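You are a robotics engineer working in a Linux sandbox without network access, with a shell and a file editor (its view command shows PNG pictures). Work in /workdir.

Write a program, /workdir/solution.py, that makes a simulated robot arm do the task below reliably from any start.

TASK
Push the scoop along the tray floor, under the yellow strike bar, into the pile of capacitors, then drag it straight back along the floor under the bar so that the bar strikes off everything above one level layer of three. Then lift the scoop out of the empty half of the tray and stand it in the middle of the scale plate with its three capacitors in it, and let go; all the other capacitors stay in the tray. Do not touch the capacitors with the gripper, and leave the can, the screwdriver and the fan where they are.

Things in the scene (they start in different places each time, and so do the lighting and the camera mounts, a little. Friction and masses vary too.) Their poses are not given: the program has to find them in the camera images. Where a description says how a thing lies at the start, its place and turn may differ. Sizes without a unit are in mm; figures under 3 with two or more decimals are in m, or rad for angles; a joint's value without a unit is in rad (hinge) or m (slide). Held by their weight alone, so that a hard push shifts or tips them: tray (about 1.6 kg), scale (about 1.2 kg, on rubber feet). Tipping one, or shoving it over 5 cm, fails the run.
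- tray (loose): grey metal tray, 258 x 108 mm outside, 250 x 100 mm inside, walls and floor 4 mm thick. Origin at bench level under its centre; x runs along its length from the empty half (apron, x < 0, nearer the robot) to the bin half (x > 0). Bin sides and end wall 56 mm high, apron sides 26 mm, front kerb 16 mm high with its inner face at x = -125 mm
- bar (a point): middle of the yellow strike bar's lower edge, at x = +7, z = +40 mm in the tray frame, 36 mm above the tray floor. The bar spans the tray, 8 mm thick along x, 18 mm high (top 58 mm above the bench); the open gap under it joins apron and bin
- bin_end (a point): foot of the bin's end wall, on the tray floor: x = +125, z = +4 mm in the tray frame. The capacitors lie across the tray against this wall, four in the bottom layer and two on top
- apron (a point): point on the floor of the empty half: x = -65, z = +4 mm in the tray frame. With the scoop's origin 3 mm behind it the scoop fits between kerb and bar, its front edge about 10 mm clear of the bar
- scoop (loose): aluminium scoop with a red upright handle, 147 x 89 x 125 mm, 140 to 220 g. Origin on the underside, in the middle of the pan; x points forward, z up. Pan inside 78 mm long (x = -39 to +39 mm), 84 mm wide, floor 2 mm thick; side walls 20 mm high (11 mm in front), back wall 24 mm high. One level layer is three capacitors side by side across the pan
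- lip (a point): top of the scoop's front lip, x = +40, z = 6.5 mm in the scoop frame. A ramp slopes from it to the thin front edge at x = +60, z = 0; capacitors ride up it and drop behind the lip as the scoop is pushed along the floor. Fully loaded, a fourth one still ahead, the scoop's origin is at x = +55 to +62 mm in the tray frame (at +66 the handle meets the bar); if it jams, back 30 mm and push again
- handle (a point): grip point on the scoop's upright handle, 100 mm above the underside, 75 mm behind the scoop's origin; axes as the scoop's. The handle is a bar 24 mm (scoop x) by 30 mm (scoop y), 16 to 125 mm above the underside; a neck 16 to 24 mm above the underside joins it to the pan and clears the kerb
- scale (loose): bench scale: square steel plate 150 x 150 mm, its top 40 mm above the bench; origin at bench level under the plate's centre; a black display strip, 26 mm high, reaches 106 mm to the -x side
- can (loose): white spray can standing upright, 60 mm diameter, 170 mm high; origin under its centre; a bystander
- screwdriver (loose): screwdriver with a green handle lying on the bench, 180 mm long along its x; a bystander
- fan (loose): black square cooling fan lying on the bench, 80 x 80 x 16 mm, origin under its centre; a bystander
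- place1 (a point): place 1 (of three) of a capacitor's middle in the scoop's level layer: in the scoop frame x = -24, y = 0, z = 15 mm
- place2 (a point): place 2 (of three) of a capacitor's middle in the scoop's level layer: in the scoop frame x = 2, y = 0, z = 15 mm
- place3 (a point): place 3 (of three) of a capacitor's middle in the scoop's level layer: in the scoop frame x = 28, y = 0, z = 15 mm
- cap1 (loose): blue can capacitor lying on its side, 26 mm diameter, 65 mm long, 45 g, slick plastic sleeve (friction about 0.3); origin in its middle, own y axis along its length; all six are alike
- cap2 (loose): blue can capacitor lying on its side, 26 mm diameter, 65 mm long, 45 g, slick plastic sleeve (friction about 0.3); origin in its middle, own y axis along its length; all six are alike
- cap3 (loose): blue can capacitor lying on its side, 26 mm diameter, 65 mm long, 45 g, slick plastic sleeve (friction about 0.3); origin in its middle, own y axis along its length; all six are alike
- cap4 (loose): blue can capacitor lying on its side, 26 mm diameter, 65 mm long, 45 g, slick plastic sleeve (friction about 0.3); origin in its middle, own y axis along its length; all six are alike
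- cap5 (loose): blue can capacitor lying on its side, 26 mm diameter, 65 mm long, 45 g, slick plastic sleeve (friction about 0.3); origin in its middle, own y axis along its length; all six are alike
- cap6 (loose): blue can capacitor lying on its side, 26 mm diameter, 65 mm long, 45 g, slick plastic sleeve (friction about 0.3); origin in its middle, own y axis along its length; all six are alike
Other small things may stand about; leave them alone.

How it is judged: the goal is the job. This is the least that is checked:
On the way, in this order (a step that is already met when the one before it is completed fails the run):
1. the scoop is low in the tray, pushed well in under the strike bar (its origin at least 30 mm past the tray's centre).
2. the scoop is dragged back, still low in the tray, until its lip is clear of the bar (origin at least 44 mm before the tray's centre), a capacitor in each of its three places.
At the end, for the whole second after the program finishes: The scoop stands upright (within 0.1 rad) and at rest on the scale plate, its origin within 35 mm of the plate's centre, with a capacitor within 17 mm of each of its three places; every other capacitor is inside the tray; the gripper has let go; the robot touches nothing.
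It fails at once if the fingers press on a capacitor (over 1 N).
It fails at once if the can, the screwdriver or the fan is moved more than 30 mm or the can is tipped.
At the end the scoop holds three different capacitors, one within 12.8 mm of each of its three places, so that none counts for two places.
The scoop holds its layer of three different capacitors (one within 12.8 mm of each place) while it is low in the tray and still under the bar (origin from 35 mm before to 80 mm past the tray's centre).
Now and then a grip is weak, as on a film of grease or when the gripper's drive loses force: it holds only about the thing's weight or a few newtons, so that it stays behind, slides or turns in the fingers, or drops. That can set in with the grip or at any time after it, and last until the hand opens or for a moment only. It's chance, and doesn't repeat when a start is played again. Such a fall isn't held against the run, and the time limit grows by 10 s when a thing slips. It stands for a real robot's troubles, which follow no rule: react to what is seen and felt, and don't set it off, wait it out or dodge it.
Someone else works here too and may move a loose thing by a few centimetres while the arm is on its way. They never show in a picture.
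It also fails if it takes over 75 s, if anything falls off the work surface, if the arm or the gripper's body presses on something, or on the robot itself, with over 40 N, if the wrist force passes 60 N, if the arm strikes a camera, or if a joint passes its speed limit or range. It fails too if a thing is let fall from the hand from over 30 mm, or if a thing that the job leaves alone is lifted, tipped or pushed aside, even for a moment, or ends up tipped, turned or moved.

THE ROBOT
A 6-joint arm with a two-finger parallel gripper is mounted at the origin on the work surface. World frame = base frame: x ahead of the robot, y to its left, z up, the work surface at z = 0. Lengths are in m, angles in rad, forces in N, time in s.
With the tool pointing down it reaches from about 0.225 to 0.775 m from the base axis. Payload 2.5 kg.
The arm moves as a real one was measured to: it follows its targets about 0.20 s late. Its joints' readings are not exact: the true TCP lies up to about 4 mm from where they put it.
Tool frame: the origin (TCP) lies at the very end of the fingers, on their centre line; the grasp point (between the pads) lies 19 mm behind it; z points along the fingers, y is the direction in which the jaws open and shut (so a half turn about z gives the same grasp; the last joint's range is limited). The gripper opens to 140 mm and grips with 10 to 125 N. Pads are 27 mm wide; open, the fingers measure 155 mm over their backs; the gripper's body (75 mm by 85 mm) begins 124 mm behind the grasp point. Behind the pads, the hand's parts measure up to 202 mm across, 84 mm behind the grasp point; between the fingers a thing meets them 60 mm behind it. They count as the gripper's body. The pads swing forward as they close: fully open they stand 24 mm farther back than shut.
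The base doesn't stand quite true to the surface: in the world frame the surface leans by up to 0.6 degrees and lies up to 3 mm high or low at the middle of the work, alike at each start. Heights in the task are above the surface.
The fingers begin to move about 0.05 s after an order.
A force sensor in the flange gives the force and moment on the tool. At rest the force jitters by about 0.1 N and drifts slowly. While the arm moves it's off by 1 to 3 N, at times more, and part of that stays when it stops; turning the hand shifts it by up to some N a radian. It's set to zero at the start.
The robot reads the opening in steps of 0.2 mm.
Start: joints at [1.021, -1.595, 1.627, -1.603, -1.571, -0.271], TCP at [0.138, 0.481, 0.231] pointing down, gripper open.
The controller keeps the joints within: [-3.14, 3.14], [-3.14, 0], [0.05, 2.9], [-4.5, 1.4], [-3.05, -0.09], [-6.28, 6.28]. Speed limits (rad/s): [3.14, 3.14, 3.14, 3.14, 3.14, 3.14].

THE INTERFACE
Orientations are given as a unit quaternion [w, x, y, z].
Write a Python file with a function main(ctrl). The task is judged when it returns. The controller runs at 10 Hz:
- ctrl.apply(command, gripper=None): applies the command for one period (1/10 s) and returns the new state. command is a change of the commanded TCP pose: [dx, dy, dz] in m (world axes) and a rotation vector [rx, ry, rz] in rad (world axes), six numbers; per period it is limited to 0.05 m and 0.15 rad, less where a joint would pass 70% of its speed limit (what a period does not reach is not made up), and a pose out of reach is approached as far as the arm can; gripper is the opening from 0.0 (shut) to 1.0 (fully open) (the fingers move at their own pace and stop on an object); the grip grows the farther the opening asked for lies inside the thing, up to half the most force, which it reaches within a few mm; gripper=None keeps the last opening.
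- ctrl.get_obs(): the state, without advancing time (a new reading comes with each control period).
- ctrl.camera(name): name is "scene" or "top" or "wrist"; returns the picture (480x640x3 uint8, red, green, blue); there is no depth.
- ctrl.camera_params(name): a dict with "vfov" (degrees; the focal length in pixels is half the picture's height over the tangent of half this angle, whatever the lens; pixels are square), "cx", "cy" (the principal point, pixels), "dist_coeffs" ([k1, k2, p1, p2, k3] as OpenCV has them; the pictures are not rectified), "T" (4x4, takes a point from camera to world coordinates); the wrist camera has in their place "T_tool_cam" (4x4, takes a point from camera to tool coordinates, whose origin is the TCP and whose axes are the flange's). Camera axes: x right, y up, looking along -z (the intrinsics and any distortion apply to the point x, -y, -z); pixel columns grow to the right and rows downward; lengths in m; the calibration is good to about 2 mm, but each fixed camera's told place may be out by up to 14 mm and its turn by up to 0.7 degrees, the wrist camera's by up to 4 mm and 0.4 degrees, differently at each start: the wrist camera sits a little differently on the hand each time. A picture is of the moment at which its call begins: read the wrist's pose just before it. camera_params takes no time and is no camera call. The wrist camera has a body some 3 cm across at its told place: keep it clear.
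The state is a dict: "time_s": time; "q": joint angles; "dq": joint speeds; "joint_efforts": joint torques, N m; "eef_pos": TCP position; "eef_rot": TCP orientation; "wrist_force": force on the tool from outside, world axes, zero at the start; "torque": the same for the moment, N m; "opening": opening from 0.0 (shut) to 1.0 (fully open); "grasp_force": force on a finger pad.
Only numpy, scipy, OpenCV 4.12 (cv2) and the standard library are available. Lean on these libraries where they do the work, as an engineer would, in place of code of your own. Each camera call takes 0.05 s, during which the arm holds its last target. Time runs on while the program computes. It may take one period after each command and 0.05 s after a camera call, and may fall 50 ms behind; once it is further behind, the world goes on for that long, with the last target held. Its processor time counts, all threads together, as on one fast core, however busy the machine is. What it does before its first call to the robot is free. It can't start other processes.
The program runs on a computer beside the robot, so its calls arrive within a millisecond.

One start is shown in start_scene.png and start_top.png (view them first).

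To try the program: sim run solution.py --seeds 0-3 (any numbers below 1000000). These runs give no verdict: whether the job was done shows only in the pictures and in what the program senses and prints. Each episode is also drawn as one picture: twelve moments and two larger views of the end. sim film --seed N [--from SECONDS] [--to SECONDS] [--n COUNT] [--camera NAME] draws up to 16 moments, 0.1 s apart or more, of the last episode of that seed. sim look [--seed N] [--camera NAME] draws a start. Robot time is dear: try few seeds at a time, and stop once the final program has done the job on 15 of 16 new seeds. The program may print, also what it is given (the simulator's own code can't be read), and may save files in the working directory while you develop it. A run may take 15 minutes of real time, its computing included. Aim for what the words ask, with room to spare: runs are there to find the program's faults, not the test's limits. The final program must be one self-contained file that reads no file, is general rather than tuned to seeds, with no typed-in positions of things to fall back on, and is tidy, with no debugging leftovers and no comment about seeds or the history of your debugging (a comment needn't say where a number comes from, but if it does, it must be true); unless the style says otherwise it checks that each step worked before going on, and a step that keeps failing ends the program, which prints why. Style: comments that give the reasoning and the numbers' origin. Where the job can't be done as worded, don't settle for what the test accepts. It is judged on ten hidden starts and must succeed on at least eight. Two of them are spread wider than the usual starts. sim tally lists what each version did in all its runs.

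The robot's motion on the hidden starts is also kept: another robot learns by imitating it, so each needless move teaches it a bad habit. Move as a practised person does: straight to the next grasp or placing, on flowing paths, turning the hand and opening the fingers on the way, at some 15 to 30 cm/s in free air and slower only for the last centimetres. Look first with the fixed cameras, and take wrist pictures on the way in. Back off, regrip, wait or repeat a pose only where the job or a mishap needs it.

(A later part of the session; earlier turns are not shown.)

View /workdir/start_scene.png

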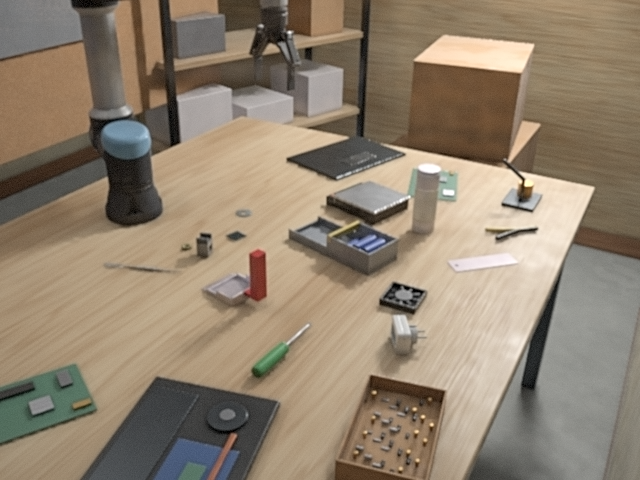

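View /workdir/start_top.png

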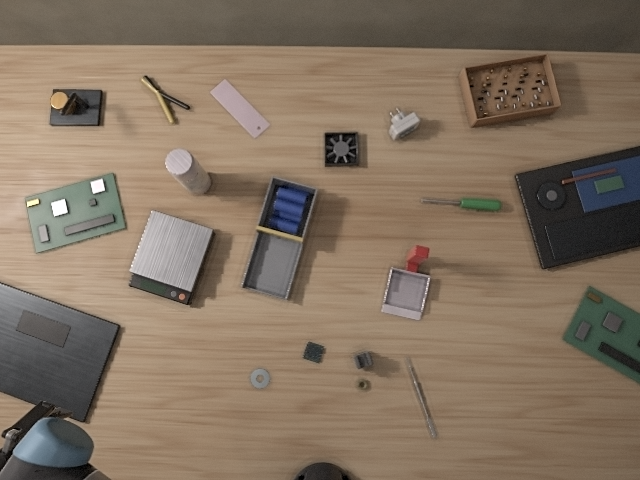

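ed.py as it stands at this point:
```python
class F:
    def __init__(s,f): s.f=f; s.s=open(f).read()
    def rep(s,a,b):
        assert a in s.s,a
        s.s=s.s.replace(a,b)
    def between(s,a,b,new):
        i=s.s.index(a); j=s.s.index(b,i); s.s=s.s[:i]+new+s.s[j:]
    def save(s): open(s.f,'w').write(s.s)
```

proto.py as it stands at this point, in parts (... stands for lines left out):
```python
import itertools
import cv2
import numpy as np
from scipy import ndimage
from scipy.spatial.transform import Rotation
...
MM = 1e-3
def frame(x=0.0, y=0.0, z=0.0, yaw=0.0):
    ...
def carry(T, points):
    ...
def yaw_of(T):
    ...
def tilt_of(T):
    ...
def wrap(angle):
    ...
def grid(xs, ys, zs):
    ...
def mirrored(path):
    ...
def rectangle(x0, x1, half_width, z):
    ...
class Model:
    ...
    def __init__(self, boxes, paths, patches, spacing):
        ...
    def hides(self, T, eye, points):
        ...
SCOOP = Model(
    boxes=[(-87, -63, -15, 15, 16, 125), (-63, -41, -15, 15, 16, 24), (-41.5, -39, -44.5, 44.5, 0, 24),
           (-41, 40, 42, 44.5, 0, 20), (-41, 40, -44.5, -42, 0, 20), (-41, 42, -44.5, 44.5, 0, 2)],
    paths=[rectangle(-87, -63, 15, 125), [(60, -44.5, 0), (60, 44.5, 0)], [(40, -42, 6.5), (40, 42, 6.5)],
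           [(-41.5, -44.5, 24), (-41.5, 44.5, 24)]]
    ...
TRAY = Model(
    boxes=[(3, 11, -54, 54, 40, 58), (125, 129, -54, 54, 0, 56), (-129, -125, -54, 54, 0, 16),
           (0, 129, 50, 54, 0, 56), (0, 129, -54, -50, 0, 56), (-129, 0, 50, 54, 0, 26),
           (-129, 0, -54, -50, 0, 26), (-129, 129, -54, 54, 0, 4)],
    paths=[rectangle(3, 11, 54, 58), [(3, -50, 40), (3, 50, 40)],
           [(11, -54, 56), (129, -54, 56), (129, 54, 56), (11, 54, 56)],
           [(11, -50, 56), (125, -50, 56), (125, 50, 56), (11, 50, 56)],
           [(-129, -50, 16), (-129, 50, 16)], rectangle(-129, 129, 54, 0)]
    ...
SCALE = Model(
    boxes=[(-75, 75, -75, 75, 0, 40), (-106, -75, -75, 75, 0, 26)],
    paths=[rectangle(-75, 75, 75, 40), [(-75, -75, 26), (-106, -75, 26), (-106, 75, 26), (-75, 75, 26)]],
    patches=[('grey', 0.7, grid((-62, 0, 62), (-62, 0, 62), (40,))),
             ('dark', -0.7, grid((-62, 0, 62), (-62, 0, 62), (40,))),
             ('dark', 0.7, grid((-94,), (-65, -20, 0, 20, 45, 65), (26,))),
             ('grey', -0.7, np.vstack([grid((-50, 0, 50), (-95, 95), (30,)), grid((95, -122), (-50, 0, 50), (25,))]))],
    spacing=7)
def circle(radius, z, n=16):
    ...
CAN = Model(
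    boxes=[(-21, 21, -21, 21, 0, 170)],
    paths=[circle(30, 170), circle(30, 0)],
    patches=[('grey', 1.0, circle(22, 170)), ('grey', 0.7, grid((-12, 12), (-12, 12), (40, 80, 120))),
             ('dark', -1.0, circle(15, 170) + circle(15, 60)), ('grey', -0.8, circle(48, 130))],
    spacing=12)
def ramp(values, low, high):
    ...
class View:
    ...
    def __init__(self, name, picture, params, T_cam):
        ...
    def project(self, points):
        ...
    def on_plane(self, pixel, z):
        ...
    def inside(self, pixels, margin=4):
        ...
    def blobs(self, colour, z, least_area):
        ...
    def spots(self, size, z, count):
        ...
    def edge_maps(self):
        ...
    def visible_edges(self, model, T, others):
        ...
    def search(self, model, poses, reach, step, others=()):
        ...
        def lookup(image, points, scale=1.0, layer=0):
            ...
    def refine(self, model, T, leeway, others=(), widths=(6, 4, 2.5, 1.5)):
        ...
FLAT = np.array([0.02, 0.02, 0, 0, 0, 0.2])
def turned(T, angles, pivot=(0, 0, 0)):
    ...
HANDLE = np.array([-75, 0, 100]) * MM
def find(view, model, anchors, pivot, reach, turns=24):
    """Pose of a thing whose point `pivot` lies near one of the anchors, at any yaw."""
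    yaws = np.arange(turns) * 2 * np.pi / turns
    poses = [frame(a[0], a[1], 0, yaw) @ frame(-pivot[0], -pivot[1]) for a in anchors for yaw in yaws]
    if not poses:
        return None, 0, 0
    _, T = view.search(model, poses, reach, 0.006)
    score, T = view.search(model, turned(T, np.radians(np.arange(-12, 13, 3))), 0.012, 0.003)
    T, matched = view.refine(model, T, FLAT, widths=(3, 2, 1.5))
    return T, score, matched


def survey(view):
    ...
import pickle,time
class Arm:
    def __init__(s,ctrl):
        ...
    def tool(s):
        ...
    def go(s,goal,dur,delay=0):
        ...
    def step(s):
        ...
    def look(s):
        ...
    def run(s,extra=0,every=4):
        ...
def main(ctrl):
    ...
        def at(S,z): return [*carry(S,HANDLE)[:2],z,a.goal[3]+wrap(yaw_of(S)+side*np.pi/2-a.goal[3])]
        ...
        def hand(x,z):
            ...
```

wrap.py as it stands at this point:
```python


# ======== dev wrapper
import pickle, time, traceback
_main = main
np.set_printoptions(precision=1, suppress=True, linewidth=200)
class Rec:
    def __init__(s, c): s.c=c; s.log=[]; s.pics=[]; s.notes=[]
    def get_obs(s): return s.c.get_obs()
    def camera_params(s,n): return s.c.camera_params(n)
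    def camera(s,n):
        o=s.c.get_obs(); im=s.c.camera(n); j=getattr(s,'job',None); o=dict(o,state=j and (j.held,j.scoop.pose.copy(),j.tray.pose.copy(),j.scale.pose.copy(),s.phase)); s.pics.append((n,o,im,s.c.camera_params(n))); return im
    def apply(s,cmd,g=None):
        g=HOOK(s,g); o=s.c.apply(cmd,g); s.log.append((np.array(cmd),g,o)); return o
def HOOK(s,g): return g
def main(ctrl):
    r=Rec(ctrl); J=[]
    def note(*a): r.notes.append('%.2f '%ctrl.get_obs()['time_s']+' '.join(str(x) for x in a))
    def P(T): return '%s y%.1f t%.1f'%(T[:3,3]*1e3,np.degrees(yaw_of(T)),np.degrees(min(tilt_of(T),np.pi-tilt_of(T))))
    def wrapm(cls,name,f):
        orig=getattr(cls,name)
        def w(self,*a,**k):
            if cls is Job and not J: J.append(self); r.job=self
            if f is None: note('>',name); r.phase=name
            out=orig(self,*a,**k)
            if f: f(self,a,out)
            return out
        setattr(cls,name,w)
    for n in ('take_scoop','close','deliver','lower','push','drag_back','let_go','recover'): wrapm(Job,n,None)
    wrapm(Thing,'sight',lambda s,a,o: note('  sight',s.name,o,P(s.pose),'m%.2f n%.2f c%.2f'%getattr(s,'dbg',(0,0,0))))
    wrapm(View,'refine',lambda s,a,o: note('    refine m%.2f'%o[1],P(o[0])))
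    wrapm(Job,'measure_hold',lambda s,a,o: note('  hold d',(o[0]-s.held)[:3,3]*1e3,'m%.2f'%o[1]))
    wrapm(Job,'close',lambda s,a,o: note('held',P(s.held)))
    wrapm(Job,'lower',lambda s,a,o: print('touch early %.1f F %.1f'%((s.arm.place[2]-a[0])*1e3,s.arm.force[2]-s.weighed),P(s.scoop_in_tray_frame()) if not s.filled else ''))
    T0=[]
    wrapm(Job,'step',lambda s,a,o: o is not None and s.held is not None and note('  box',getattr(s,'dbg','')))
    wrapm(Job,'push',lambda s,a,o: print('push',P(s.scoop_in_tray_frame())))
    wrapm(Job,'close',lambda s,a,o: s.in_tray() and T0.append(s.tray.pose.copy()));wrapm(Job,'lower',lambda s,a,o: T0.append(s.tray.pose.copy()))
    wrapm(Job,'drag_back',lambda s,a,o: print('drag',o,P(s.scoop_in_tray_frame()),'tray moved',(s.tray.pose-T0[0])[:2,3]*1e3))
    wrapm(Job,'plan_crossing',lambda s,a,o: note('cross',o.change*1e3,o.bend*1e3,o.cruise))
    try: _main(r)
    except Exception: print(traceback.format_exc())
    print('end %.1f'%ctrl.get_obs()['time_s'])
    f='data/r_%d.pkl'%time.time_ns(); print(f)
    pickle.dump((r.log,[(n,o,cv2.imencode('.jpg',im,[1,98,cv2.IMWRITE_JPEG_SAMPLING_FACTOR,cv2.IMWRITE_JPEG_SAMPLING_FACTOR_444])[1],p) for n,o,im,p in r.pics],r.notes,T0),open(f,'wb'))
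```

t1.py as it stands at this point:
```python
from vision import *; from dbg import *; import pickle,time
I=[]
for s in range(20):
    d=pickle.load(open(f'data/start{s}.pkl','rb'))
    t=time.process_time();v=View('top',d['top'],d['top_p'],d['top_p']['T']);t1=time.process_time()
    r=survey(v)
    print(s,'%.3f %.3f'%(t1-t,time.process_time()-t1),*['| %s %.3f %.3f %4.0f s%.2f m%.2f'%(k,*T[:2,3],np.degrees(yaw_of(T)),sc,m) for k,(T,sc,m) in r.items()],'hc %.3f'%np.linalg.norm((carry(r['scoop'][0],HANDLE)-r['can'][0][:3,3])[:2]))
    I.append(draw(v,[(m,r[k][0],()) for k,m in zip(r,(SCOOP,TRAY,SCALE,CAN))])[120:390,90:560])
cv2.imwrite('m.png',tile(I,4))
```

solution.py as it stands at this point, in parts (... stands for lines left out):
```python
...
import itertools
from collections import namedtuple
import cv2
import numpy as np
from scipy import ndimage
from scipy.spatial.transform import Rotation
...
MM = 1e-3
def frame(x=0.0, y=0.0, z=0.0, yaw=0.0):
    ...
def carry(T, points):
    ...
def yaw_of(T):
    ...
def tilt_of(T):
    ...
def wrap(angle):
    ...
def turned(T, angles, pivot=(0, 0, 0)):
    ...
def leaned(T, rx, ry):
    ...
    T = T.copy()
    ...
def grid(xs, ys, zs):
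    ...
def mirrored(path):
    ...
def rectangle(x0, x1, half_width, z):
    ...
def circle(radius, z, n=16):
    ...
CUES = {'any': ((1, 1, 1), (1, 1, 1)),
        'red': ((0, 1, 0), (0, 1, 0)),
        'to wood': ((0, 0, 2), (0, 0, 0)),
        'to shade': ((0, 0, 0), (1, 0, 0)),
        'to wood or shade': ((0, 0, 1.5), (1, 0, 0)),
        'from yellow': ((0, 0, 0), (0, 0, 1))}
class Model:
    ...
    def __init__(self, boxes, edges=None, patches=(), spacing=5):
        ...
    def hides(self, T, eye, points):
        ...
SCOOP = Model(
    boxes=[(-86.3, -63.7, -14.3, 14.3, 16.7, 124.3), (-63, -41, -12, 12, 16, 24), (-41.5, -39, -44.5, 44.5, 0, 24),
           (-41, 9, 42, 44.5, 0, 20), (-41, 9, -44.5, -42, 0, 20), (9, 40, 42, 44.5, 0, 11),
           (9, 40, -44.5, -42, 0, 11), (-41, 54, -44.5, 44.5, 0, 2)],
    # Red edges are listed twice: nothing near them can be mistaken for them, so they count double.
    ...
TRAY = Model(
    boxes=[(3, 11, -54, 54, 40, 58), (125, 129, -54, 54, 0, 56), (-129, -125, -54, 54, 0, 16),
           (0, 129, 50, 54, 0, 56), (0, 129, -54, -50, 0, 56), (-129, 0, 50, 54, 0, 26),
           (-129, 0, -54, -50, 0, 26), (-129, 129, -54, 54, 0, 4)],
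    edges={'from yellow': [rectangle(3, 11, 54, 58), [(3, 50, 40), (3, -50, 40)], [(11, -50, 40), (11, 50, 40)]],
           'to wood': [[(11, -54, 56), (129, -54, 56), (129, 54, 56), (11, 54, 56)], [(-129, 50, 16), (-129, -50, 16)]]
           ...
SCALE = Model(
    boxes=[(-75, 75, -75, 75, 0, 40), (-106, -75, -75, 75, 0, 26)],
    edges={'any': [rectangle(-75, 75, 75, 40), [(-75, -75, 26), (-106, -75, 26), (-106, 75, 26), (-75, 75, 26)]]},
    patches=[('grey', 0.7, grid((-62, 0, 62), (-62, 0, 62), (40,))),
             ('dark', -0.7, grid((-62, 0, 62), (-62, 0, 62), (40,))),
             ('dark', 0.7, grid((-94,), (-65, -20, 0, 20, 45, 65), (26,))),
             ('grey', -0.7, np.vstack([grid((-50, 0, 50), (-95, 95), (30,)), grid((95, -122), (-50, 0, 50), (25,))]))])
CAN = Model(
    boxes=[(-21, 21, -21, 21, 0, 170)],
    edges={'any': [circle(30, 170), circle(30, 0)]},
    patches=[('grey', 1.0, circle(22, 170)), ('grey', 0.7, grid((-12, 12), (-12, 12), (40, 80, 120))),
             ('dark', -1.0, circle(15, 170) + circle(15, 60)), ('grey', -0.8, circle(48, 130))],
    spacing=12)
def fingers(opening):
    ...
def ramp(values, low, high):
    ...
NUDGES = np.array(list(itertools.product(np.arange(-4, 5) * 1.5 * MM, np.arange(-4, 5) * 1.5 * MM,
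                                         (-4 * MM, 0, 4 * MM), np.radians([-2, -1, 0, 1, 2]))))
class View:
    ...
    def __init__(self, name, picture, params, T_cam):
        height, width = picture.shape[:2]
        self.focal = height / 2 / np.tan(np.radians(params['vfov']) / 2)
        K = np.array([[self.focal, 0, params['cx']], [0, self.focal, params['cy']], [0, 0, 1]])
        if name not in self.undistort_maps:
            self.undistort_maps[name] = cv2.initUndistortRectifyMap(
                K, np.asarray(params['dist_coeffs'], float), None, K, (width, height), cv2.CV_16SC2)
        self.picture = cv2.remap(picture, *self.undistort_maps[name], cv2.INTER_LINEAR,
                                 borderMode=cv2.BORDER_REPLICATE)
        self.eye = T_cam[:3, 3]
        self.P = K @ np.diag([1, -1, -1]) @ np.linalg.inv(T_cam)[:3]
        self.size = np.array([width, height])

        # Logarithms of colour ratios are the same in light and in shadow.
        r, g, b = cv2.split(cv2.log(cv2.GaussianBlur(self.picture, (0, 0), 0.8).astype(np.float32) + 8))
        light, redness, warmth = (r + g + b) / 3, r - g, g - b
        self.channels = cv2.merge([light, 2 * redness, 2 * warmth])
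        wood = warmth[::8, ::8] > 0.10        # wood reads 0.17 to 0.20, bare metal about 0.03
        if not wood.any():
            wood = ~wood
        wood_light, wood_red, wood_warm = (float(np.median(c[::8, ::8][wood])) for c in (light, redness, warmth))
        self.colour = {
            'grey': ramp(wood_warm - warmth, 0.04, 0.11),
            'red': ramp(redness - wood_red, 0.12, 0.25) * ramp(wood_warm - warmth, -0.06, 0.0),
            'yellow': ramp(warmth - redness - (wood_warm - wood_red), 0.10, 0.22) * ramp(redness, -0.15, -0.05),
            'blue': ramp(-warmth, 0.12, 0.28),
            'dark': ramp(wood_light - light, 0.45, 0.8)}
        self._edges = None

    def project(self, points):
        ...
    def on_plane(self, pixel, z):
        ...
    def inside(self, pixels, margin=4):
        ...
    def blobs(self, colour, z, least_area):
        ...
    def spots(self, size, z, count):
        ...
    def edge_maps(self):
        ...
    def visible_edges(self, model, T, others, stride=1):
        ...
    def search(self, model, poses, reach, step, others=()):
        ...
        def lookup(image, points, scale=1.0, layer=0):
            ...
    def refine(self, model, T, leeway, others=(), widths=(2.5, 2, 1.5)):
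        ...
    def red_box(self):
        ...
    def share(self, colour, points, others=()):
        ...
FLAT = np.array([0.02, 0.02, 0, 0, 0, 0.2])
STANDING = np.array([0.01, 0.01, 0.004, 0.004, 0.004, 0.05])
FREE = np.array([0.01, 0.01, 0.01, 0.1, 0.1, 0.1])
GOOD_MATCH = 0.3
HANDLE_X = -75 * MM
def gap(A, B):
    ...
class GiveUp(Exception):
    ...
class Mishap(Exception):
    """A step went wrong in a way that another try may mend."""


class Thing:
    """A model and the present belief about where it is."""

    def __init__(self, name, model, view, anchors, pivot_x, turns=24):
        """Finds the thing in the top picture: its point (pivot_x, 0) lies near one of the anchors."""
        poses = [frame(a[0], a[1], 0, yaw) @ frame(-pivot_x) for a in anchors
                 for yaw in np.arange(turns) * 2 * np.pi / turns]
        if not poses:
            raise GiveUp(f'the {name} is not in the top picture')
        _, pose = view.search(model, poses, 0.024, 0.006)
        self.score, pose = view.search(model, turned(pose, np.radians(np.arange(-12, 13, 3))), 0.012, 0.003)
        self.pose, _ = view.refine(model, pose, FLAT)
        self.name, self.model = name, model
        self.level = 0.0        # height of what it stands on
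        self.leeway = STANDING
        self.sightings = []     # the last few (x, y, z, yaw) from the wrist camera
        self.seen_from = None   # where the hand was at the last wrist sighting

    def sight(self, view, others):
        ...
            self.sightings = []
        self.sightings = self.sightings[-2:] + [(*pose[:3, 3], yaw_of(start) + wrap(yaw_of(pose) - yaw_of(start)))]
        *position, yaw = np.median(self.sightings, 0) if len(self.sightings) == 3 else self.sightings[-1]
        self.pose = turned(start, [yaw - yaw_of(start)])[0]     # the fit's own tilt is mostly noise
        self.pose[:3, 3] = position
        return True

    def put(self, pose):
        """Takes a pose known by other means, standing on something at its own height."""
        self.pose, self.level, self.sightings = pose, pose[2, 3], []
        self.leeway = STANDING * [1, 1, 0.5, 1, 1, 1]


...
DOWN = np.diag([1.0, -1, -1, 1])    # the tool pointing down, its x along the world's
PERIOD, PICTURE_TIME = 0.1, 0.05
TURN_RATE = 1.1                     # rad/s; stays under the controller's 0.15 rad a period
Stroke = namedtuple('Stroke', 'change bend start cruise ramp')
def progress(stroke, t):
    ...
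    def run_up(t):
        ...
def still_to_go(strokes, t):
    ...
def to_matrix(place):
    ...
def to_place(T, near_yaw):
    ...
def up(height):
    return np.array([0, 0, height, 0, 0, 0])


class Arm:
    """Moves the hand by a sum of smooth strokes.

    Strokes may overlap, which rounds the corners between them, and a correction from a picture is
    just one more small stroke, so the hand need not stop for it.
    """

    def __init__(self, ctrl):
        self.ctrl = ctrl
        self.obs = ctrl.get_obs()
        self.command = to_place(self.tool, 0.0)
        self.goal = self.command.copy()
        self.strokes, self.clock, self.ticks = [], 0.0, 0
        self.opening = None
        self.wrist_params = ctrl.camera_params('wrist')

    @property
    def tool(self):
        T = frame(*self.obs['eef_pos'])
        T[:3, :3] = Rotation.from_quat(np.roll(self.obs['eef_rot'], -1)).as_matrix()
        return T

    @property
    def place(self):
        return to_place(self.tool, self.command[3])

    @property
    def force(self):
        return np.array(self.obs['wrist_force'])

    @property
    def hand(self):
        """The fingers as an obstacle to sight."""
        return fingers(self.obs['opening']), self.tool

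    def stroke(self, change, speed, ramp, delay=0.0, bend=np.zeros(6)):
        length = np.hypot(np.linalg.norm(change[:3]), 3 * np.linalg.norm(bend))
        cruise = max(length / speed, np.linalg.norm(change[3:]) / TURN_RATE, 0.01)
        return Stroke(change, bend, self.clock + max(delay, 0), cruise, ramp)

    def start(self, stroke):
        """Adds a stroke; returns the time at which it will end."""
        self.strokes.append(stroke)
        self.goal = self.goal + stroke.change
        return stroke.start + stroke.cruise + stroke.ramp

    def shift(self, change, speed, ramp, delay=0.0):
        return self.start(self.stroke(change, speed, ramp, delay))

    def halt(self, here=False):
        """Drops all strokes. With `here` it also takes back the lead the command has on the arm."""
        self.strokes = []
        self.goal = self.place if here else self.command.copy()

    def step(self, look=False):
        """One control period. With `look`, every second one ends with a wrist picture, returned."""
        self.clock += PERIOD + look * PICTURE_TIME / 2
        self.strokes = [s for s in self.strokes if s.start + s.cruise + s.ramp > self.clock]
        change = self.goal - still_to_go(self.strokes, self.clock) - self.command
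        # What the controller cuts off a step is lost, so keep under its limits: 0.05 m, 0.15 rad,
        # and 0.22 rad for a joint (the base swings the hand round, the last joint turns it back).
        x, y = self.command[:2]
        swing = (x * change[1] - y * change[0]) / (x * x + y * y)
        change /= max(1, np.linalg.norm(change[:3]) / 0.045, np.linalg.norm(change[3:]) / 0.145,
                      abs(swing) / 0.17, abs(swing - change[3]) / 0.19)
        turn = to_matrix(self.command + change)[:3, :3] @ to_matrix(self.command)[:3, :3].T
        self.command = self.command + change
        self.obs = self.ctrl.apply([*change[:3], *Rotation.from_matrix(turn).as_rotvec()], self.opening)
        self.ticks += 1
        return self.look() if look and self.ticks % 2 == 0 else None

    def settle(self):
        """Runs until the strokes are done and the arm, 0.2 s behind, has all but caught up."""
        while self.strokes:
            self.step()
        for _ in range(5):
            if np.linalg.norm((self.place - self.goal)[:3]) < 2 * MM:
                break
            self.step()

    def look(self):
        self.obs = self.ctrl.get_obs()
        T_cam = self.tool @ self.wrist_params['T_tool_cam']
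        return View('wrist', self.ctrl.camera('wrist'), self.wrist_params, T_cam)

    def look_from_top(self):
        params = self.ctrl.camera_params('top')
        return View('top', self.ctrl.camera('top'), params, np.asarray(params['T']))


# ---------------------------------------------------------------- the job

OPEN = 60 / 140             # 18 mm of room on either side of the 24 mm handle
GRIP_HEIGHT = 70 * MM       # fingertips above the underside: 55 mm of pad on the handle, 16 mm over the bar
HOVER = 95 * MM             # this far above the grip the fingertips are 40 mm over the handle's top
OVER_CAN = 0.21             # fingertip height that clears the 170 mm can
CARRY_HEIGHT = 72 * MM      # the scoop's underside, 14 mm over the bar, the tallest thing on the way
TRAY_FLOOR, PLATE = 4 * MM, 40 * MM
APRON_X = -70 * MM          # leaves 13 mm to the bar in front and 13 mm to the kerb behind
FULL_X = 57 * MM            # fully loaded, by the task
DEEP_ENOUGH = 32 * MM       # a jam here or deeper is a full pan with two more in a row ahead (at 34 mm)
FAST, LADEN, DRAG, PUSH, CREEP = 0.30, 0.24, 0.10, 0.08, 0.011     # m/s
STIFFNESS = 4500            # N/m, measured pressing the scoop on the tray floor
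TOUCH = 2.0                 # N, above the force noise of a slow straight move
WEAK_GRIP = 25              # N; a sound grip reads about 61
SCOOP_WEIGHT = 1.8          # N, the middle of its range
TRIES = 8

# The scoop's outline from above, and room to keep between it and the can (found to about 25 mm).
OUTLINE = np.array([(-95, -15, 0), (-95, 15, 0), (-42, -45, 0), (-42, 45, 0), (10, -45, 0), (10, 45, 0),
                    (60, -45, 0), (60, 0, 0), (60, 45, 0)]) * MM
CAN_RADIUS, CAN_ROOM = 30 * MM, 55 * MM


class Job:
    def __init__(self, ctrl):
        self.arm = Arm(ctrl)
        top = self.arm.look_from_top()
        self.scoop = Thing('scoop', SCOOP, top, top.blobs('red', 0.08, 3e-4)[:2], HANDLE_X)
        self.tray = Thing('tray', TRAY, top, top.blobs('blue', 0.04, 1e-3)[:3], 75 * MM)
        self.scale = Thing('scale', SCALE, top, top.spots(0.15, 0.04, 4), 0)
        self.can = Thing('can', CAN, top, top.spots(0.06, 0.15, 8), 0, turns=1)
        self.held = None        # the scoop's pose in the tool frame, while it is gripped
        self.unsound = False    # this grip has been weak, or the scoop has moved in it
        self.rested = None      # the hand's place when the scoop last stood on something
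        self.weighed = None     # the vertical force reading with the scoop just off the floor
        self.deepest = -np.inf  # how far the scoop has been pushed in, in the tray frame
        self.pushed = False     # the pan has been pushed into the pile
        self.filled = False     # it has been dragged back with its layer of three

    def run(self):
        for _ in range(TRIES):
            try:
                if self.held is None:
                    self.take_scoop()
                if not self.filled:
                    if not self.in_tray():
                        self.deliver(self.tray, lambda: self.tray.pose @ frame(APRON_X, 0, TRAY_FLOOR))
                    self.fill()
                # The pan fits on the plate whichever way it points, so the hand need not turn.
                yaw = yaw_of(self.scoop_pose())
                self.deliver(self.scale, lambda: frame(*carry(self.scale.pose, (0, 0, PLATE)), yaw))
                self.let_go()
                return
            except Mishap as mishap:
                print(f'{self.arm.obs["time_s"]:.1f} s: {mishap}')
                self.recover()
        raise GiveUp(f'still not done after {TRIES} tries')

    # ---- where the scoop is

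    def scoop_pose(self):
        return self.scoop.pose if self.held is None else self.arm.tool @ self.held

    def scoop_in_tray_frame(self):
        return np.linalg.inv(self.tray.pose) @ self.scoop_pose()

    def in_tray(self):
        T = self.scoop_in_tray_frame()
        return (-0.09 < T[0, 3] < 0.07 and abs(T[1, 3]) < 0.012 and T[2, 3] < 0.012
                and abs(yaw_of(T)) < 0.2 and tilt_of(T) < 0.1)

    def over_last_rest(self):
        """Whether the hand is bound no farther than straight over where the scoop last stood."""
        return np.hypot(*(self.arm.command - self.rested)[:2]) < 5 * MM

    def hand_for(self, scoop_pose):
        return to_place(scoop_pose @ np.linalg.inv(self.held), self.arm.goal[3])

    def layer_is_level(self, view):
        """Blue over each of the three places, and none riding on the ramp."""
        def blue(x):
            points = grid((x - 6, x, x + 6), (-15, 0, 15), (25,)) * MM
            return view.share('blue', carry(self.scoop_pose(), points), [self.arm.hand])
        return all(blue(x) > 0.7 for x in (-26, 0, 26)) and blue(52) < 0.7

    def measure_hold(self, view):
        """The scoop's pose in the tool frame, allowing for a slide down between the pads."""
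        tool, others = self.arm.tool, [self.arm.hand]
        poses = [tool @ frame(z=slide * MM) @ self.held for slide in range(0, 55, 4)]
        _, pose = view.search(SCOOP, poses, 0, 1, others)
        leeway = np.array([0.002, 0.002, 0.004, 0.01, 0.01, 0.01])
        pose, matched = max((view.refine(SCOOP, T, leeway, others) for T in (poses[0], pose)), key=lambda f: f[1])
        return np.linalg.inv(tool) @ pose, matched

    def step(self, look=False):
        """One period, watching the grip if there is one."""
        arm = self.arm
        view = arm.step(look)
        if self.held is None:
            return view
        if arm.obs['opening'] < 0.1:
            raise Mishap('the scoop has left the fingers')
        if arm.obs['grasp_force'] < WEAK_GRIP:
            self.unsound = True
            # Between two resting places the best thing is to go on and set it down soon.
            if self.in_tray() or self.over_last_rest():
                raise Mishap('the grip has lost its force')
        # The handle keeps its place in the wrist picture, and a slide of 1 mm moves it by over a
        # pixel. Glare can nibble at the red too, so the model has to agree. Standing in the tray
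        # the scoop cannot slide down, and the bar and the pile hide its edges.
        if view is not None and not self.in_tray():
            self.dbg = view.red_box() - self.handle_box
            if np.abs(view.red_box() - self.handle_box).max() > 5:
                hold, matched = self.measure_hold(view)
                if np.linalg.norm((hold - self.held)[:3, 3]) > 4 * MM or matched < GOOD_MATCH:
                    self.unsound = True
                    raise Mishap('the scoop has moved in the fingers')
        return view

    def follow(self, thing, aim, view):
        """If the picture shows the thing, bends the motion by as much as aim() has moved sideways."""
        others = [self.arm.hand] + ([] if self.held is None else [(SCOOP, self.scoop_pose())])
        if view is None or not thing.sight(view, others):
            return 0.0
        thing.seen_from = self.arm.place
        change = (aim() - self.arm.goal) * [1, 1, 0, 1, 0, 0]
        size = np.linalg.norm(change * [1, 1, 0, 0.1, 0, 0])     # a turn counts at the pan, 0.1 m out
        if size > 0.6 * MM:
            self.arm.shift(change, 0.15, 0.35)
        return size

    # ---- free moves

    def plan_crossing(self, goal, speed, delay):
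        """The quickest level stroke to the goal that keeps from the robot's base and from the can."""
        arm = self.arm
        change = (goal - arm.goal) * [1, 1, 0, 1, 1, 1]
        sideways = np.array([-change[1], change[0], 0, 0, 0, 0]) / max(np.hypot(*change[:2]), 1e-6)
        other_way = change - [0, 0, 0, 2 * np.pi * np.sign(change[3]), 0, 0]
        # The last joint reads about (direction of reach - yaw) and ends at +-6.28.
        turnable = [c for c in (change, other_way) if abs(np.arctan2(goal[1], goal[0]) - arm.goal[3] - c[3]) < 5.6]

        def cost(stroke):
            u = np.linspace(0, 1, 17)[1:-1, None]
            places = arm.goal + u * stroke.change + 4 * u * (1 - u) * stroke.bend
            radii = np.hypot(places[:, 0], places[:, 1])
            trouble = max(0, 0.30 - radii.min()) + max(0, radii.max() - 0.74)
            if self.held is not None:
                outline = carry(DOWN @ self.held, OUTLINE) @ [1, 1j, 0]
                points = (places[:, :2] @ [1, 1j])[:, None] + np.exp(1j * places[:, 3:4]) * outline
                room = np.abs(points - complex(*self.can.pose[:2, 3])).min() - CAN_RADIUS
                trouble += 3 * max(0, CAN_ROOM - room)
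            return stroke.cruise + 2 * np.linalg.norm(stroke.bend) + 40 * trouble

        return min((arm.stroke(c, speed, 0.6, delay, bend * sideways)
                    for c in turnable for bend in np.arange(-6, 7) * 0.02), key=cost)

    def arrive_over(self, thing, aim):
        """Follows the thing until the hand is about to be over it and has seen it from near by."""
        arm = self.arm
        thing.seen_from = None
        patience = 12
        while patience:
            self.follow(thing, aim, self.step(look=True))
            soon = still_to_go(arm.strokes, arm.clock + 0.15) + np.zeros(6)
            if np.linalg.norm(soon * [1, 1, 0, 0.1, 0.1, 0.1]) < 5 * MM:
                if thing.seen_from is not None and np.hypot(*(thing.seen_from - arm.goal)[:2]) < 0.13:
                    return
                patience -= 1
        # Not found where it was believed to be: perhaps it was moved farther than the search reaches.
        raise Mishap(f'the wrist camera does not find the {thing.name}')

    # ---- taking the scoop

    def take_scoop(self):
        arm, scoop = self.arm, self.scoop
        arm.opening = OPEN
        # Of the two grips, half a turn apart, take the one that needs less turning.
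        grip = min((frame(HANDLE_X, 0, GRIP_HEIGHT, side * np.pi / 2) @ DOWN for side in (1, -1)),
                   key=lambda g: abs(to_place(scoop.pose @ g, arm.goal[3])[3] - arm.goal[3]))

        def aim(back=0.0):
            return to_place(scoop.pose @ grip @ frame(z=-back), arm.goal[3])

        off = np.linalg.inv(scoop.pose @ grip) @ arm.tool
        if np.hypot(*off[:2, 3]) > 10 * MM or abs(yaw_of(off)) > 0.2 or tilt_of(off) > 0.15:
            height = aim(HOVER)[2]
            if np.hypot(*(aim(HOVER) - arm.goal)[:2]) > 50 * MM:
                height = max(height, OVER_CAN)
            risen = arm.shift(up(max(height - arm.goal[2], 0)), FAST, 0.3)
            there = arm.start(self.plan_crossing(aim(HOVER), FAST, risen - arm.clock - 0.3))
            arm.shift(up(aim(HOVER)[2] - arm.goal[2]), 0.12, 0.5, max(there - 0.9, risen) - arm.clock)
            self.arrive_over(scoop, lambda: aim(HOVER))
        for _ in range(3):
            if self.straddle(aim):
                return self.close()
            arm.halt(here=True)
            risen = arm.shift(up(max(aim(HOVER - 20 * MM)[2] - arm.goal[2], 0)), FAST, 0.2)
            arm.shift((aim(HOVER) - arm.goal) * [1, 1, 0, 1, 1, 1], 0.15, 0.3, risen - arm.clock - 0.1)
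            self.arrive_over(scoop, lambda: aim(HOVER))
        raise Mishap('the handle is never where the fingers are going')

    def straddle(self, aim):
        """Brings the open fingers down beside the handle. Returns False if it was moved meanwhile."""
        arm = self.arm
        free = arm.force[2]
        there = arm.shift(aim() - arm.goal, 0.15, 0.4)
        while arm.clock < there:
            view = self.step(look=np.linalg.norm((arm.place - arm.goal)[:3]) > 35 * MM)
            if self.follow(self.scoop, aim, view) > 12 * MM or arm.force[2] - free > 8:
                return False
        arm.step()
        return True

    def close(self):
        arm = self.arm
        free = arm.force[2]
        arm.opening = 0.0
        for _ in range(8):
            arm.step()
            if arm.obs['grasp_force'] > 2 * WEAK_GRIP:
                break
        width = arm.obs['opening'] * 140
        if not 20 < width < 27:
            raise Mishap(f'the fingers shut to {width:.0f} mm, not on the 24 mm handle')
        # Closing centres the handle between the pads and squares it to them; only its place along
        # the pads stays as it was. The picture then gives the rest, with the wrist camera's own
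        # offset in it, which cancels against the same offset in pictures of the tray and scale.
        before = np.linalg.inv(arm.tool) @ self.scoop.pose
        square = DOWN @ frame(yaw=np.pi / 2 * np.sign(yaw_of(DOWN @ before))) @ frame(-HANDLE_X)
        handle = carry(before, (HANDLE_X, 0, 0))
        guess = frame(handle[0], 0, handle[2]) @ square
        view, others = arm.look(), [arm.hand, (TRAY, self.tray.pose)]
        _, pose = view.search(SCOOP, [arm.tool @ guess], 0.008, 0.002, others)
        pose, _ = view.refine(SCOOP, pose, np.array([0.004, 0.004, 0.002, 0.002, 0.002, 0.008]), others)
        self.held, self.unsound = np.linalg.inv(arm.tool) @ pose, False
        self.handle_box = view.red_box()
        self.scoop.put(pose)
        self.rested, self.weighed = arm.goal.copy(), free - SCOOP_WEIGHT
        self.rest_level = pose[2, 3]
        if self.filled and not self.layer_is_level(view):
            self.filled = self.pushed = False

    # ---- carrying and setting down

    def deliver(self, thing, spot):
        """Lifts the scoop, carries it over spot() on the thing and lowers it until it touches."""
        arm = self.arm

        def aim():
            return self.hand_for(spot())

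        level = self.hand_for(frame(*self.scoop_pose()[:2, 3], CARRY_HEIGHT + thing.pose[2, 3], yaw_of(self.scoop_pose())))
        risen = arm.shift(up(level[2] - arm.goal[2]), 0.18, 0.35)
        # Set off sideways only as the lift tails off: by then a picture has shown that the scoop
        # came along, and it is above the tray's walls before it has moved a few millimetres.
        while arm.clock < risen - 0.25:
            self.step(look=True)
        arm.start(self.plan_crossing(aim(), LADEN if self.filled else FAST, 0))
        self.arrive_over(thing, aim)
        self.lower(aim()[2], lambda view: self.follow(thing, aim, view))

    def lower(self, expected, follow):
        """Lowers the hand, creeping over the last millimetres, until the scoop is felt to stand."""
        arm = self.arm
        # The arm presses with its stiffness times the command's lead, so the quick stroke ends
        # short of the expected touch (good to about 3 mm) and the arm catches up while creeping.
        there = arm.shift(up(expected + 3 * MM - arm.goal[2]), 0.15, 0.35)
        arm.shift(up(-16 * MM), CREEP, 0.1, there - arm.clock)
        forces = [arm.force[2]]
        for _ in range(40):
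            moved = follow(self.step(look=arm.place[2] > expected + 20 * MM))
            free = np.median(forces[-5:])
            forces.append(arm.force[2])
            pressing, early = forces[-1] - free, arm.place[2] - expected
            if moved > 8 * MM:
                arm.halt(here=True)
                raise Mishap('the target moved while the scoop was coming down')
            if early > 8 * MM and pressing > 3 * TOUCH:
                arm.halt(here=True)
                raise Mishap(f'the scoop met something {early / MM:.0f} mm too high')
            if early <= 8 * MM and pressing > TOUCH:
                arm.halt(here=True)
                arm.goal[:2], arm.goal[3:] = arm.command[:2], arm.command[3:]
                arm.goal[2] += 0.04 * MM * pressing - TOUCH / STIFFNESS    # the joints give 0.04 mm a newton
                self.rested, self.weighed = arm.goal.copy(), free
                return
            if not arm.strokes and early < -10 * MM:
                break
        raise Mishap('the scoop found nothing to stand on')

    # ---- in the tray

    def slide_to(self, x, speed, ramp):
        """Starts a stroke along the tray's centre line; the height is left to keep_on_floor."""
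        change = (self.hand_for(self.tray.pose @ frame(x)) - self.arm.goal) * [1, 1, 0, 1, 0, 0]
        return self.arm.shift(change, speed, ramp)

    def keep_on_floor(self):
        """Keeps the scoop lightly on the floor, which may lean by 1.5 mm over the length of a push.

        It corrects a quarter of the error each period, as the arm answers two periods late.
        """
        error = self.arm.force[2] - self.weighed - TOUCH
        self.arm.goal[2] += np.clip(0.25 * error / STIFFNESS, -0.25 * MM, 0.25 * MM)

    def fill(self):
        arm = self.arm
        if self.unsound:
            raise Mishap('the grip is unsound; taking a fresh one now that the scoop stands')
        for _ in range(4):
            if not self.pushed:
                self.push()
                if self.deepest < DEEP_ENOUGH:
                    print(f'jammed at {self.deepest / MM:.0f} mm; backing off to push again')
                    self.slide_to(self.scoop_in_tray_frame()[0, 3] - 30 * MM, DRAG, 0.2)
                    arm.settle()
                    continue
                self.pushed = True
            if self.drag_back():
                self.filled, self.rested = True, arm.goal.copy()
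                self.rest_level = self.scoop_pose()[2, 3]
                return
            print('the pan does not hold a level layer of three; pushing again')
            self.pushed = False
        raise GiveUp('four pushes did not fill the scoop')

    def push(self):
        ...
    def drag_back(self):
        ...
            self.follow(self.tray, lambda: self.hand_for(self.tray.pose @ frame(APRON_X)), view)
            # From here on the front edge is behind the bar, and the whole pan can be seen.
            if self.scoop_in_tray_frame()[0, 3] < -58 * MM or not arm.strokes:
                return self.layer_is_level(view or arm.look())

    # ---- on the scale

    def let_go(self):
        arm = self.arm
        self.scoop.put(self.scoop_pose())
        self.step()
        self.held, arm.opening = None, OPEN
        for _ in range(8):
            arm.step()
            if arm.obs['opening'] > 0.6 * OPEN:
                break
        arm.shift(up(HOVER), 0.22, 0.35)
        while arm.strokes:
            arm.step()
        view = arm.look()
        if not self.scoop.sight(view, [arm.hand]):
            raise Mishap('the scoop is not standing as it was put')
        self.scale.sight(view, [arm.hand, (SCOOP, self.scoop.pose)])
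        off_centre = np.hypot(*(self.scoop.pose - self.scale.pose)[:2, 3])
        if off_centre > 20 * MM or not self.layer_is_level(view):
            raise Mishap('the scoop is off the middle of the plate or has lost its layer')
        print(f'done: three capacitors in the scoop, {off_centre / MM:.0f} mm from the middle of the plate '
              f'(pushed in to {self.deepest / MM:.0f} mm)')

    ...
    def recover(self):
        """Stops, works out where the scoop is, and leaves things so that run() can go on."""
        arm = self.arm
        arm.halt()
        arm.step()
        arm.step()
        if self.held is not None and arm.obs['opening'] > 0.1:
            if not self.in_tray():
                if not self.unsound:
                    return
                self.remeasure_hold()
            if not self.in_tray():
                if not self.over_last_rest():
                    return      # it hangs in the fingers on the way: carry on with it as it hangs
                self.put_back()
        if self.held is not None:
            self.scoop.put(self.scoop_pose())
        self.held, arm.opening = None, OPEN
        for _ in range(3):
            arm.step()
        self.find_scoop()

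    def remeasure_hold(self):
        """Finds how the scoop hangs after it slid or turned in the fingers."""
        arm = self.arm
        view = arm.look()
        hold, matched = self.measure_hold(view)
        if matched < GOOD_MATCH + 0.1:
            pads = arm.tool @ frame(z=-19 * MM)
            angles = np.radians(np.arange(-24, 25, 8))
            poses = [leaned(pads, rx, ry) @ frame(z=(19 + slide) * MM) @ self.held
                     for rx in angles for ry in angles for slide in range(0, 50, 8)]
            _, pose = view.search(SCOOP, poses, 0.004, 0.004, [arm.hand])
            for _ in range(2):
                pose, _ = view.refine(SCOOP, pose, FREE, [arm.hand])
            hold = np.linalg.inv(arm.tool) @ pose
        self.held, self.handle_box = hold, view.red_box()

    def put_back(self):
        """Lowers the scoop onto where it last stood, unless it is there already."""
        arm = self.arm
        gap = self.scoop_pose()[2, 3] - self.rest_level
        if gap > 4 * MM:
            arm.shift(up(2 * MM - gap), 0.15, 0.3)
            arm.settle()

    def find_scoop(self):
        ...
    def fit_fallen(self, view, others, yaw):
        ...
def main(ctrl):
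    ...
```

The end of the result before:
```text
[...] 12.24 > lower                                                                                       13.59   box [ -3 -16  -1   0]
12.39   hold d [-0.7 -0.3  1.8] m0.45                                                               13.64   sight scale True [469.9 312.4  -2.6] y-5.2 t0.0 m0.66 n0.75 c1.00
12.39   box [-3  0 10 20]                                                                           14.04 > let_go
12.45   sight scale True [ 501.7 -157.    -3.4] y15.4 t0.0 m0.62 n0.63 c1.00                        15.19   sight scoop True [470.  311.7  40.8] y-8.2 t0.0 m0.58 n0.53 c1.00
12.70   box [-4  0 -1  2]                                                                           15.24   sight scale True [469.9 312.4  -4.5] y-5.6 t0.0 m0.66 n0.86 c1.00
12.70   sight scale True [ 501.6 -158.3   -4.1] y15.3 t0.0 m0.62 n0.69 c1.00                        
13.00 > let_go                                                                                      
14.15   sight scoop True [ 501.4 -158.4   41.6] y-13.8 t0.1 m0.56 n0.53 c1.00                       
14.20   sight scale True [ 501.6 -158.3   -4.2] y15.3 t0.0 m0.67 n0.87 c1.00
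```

```bash
cd /workdir; python3 - <<'E'
from ed import F
v=F('vision.py')
v.rep("'blue': ramp(-warmth, 0.12, 0.28)","'blue': ramp(wood_warm - warmth, 0.27, 0.42)")
v.save()
c=F('control.py')
c.between("    def put(self","\n\n# ----",'''    def put(self, pose, felt=False):
        """Takes a pose known by other means. A height that was felt beats any that is seen."""
        self.pose, self.level, self.sightings = pose, pose[2, 3], []
        self.leeway = STANDING * [1, 1, not felt, 1, 1, 1]
''')
c.between("    def run(self)","    # ---- where",'''    def run(self):
        for _ in range(TRIES):
            try:
                if self.held is None and not (self.filled and self.on_scale()):
                    self.take_scoop()
                if not self.filled:
                    if not self.in_tray():
                        self.deliver(self.tray, lambda: self.tray.pose @ frame(APRON_X, 0, TRAY_FLOOR))
                    self.fill()
                if self.held is not None:
                    # The pan fits on the plate whichever way it points, so the hand need not turn.
                    yaw = yaw_of(self.scoop_pose())
                    self.deliver(self.scale, lambda: frame(*carry(self.scale.pose, (0, 0, PLATE)), yaw))
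                self.let_go()
                return
            except Mishap as mishap:
                print(f'{self.arm.obs["time_s"]:.1f} s: {mishap}')
                self.recover()
        raise GiveUp(f'still not done after {TRIES} tries')

''')
c.rep('''    def over_last_rest(''','''    def on_scale(self):
        T = np.linalg.inv(self.scale.pose) @ self.scoop_pose()
        return np.hypot(*T[:2, 3]) < 0.015 and T[2, 3] < PLATE + 0.010 and tilt_of(T) < 0.06

    def over_last_rest(''')
c.between("        if arm.obs['grasp_force'] < WEAK_GRIP:","        # The handle keeps",'''        if arm.obs['grasp_force'] < WEAK_GRIP and not self.unsound:
            self.unsound = True
            raise Mishap('the grip has lost its force')
''')
c.between("    def deliver(","    # ---- in the tray",'''    def deliver(self, thing, spot):
        """Lifts the scoop, carries it over spot() on the thing and lowers it until it touches."""
        arm = self.arm

        def aim():
            return self.hand_for(spot())

        pose = self.scoop_pose()
        if thing.seen_from is None or gap(pose, spot()) > 3 * MM or tilt_of(pose) > 0.03:
            lowest = carry(pose, OUTLINE)[:, 2].min()
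            risen = arm.shift(up(max(thing.pose[2, 3] + CARRY_HEIGHT - lowest, 0)), 0.18, 0.35)
            # Set off sideways only as the lift tails off: by then a picture has shown that the scoop
            # came along, and it is above the tray's walls before it has moved a few millimetres.
            while arm.clock < risen - 0.25:
                self.step(look=True)
            arm.start(self.plan_crossing(aim(), LADEN if self.filled else FAST, 0))
            self.arrive_over(thing, aim)
        self.lower(thing, aim)
        felt = thing.pose.copy()
        felt[2, 3] += self.scoop_pose()[2, 3] - spot()[2, 3]
        thing.put(felt, felt=True)
        self.note_rest()

    def lower(self, thing, aim):
        """Lowers the hand, creeping over the last millimetres, until the scoop is felt to stand."""
        arm = self.arm
        expected = aim()[2] + self.filled * LADEN_SAG
        # The arm presses with its stiffness times the command's lead, so the quick stroke ends
        # short of the expected touch (good to about 3 mm) and the arm catches up while creeping.
        there = arm.shift(up(expected + 3 * MM - arm.goal[2]), 0.15, 0.35)
        arm.shift(up(-18 * MM), CREEP, 0.1, there - arm.clock)
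        forces = [arm.force[2]]
        trouble = 'the scoop found nothing to stand on'
        while arm.strokes:
            moved = self.follow(thing, aim, self.step(look=arm.place[2] > expected + 20 * MM))
            self.free_force = np.median(forces[-5:])
            forces.append(arm.force[2])
            pressing, early = forces[-1] - self.free_force, arm.place[2] - expected
            if early <= 10 * MM and pressing > TOUCH:
                arm.halt()
                # Take back the command's lead; the joints themselves give 0.04 mm a newton.
                arm.goal[2] = arm.place[2] + 0.04 * MM * pressing - TOUCH / STIFFNESS
                return
            if pressing > 3 * TOUCH:
                trouble = f'the scoop met something {early / MM:.0f} mm too high'
                break
            if moved > 8 * MM:
                trouble = f'the {thing.name} moved while the scoop was coming down'
                break
        arm.halt(here=True)
        thing.seen_from = None
        raise Mishap(trouble)

    def note_rest(self):
        self.rest_place, self.rest_level = self.arm.goal.copy(), self.scoop_pose()[2, 3]

''')
c.rep("self.arm.command - self.rested","self.arm.command - self.rest_place")
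c.rep('''        self.rested = None      # the hand's place when the scoop last stood on something
        self.weighed = None     # the vertical force reading with the scoop just off the floor
''','''        self.handle_box = None  # where this grip shows the handle in the wrist picture
        self.rest_place = None  # the hand's place when the scoop last stood on something
        self.rest_level = None  # and the height of that something
        self.free_force = None  # the vertical force reading with the scoop just off the floor
''')
c.between("        self.handle_box = view.red_box()\n        self.scoop.put","        if self.filled and not","""        self.handle_box, self.free_force = view.red_box(), free - SCOOP_WEIGHT
        self.tray.seen_from = self.scale.seen_from = None
        self.note_rest()
""")
c.rep("self.weighed","self.free_force")
c.rep('''                self.filled, self.rested = True, arm.goal.copy()
                self.rest_level = self.scoop_pose()[2, 3]
''','''                self.filled = True
                self.note_rest()
''')
c.rep("SCOOP_WEIGHT =","LADEN_SAG = 3 * MM          # the laden scoop touches this much sooner than pictures foretell\nSCOOP_WEIGHT =")
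c.between("        self.scoop.put(self.scoop_pose())\n        self.step()","        arm.shift(up(HOVER), 0.22","        self.release()\n")
c.rep("    def let_go(self):",'''    def release(self):
        arm = self.arm
        if self.held is not None:
            self.scoop.put(self.scoop_pose())
        self.held, arm.opening = None, OPEN
        for _ in range(8):
            arm.step()
            if arm.obs['opening'] > 0.75 * OPEN:
                break

    def let_go(self):''')
c.between("        if self.held is not None and arm.obs['opening'] > 0.1:","    def remeasure_hold",'''        if self.held is not None and arm.obs['opening'] > 0.1 and not self.in_tray():
            if not self.unsound:
                return      # the grip is good: the step can simply be tried again
            if self.remeasure_hold() and not self.in_tray() and not self.on_scale():
                if not self.over_last_rest():
                    return      # it hangs in the fingers on the way: carry on with it as it hangs
                self.put_back()
        self.release()
        self.find_scoop()

''')
c.rep('"""Finds how the scoop hangs after it slid or turned in the fingers."""','"""Finds how the scoop hangs after it slid or turned. Returns whether it is in the fingers."""')
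c.rep("                pose, _ = view.refine(SCOOP, pose, FREE, [arm.hand])","                pose, matched = view.refine(SCOOP, pose, FREE, [arm.hand])")
c.rep("        self.held, self.handle_box = hold, view.red_box()\n","""        if matched < GOOD_MATCH:
            return False
        self.held, self.handle_box = hold, view.red_box()
        handle_top = carry(hold, (HANDLE_X, 0, 125 * MM))
        return handle_top[2] < -5 * MM and abs(handle_top[0]) < 30 * MM
""")
c.rep("        gap = self.scoop_pose()[2, 3] - self.rest_level\n        if gap > 4 * MM:\n            arm.shift(up(2 * MM - gap)","        height = self.scoop_pose()[2, 3] - self.rest_level\n        if height > 4 * MM:\n            arm.shift(up(2 * MM - height)")
c.rep("def __init__(self, name, model, view, anchors, pivot_x, turns=24):","def __init__(self, name, model, view, anchors, pivot_x=0.0, reach=0.024, turns=24):")
c.rep("view.search(model, poses, 0.024, 0.006)","view.search(model, poses, reach, 0.006)")
c.rep("top.spots(0.15, 0.04, 4), 0)","top.spots(0.15, 0.04, 4), reach=0.042)")
c.rep("top.spots(0.06, 0.15, 8), 0, turns=1)","top.spots(0.06, 0.15, 10), reach=0.036, turns=1)")
c.save()
w=F('wrap.py')
w.rep("(s.arm.place[2]-a[0])*1e3,s.arm.force[2]-s.weighed","(s.arm.place[2]-a[1]()[2])*1e3,s.arm.force[2]-s.free_force")
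w.rep("'let_go','recover')","'let_go','recover','remeasure_hold','put_back','find_scoop')")
w.rep("    T0=[]\n","    T0=[]\n    wrapm(Job,'find_scoop',lambda s,a,o: print('found',P(s.scoop.pose),'in tray frame',P(s.scoop_in_tray_frame())))\n    wrapm(Job,'remeasure_hold',lambda s,a,o: print('rehold',o,P(s.held),'z %.0f'%(s.scoop_pose()[2,3]*1e3)))\n")
w.save()
E
python3 -c "open('solution.py','w').write(open('vision.py').read().rstrip()+'\n\n'+open('control.py').read())"
cat > t1.py <<'E'
from solution import *; import pickle,time,glob
class C:
    def __init__(s,d): s.d=d
    def get_obs(s): return s.d['obs']
    def camera(s,n): return s.d[n]
    def camera_params(s,n): return s.d.get(n+'_p')
for s in range(20):
    d=pickle.load(open(f'data/start{s}.pkl','rb'))
    t=time.process_time(); j=Job(C(d)); t=time.process_time()-t
    v=j.arm.look_from_top(); out=''
    for th,an,pv in ((j.scoop,v.blobs('red',.08,3e-4),HANDLE_X),(j.tray,v.blobs('blue',.04,1e-3),.075),(j.scale,v.spots(.15,.04,6),0),(j.can,v.spots(.06,.15,12),0)):
        e=[np.hypot(*(a-carry(th.pose,(pv,0,0)))[:2]) for a in an]; k=np.argmin(e)
        out+='| %s s%.2f rank %d/%d off %2.0f '%(th.name,th.score,k,len(an),e[k]*1e3)
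    L=np.log(d['top'][150:400].astype(float)+8)
    print(s,'%.2f'%t,out,'wood %.2f %.2f'%(np.median(L[...,0]-L[...,1]),np.median(L[...,1]-L[...,2])))
E
python3 t1.py
```

```text
0 0.48 | scoop s3.10 rank 0/1 off  5 | tray s3.19 rank 1/2 off  4 | scale s2.78 rank 0/6 off  7 | can s2.72 rank 1/12 off  5  wood 0.13 0.19
1 0.51 | scoop s3.06 rank 0/1 off  7 | tray s2.93 rank 1/2 off  1 | scale s2.91 rank 0/6 off  1 | can s2.69 rank 0/12 off  3  wood 0.10 0.22
2 0.45 | scoop s3.11 rank 0/1 off  2 | tray s2.87 rank 1/2 off  2 | scale s2.95 rank 0/6 off  7 | can s2.76 rank 0/12 off  4  wood 0.13 0.20
3 0.42 | scoop s3.13 rank 0/1 off  8 | tray s2.74 rank 1/2 off  1 | scale s2.96 rank 0/6 off  6 | can s2.73 rank 0/12 off  5  wood 0.13 0.19
4 0.42 | scoop s3.02 rank 0/1 off  7 | tray s2.62 rank 1/2 off  4 | scale s2.87 rank 0/6 off  4 | can s2.91 rank 0/12 off  5  wood 0.12 0.21
5 0.42 | scoop s3.03 rank 0/1 off  8 | tray s2.89 rank 1/2 off  1 | scale s2.90 rank 0/6 off  4 | can s2.77 rank 0/12 off  5  wood 0.13 0.19
6 0.42 | scoop s2.96 rank 0/1 off  9 | tray s2.86 rank 1/2 off  4 | scale s2.38 rank 0/6 off  4 | can s2.70 rank 0/12 off  6  wood 0.15 0.19
7 0.50 | scoop s3.20 rank 0/1 off 11 | tray s3.18 rank 1/2 off  5 | scale s2.64 rank 0/6 off  9 | can s2.88 rank 1/12 off  4  wood 0.16 0.17
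8 0.41 | scoop s3.08 rank 0/1 off  7 | tray s3.07 rank 1/2 off  3 | scale s2.59 rank 0/6 off  3 | can s2.75 rank 0/12 off  3  wood 0.12 0.20
9 0.42 | scoop s3.09 rank 0/1 off  9 | tray s2.50 rank 1/2 off  2 | scale s2.85 rank 0/6 off  8 | can s2.79 rank 0/12 off  0  wood 0.12 0.21
10 0.51 | scoop s2.95 rank 0/1 off  6 | tray s3.37 rank 1/2 off  3 | scale s2.80 rank 0/6 off  2 | can s2.59 rank 0/12 off  4  wood 0.13 0.18
11 0.51 | scoop s3.04 rank 0/1 off  8 | tray s3.50 rank 1/2 off  1 | scale s2.95 rank 0/6 off  1 | can s2.76 rank 0/12 off  9  wood 0.12 0.20
12 0.51 | scoop s3.21 rank 0/1 off  9 | tray s2.89 rank 1/2 off  1 | scale s2.88 rank 0/6 off  4 | can s2.76 rank 1/12 off  3  wood 0.11 0.20
13 0.43 | scoop s2.91 rank 0/1 off  5 | tray s3.24 rank 1/2 off  1 | scale s2.43 rank 0/6 off  8 | can s2.68 rank 0/12 off  6  wood 0.14 0.16
14 0.46 | scoop s3.13 rank 0/1 off  8 | tray s2.82 rank 1/2 off  1 | scale s2.92 rank 0/6 off  2 | can s2.84 rank 0/12 off  1  wood 0.12 0.17
15 0.50 | scoop s3.12 rank 0/1 off  8 | tray s3.27 rank 1/2 off  2 | scale s2.44 rank 0/6 off  8 | can s2.93 rank 0/12 off  3  wood 0.13 0.18
16 0.45 | scoop s3.11 rank 0/1 off  8 | tray s3.13 rank 1/2 off  1 | scale s2.95 rank 0/6 off  4 | can s2.94 rank 0/12 off  3  wood 0.11 0.19
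17 0.51 | scoop s3.03 rank 0/1 off  9 | tray s2.77 rank 1/2 off  5 | scale s2.85 rank 0/6 off  4 | can s2.68 rank 0/12 off  2  wood 0.11 0.17
18 0.46 | scoop s3.06 rank 0/1 off 10 | tray s3.44 rank 1/2 off  1 | scale s2.93 rank 0/6 off  1 | can s2.92 rank 0/12 off  5  wood 0.14 0.19
19 0.49 | scoop s3.11 rank 0/1 off  8 | tray s2.62 rank 1/2 off  6 | scale s2.36 rank 0/6 off  7 | can s2.75 rank 0/12 off  4  wood 0.11 0.20
```

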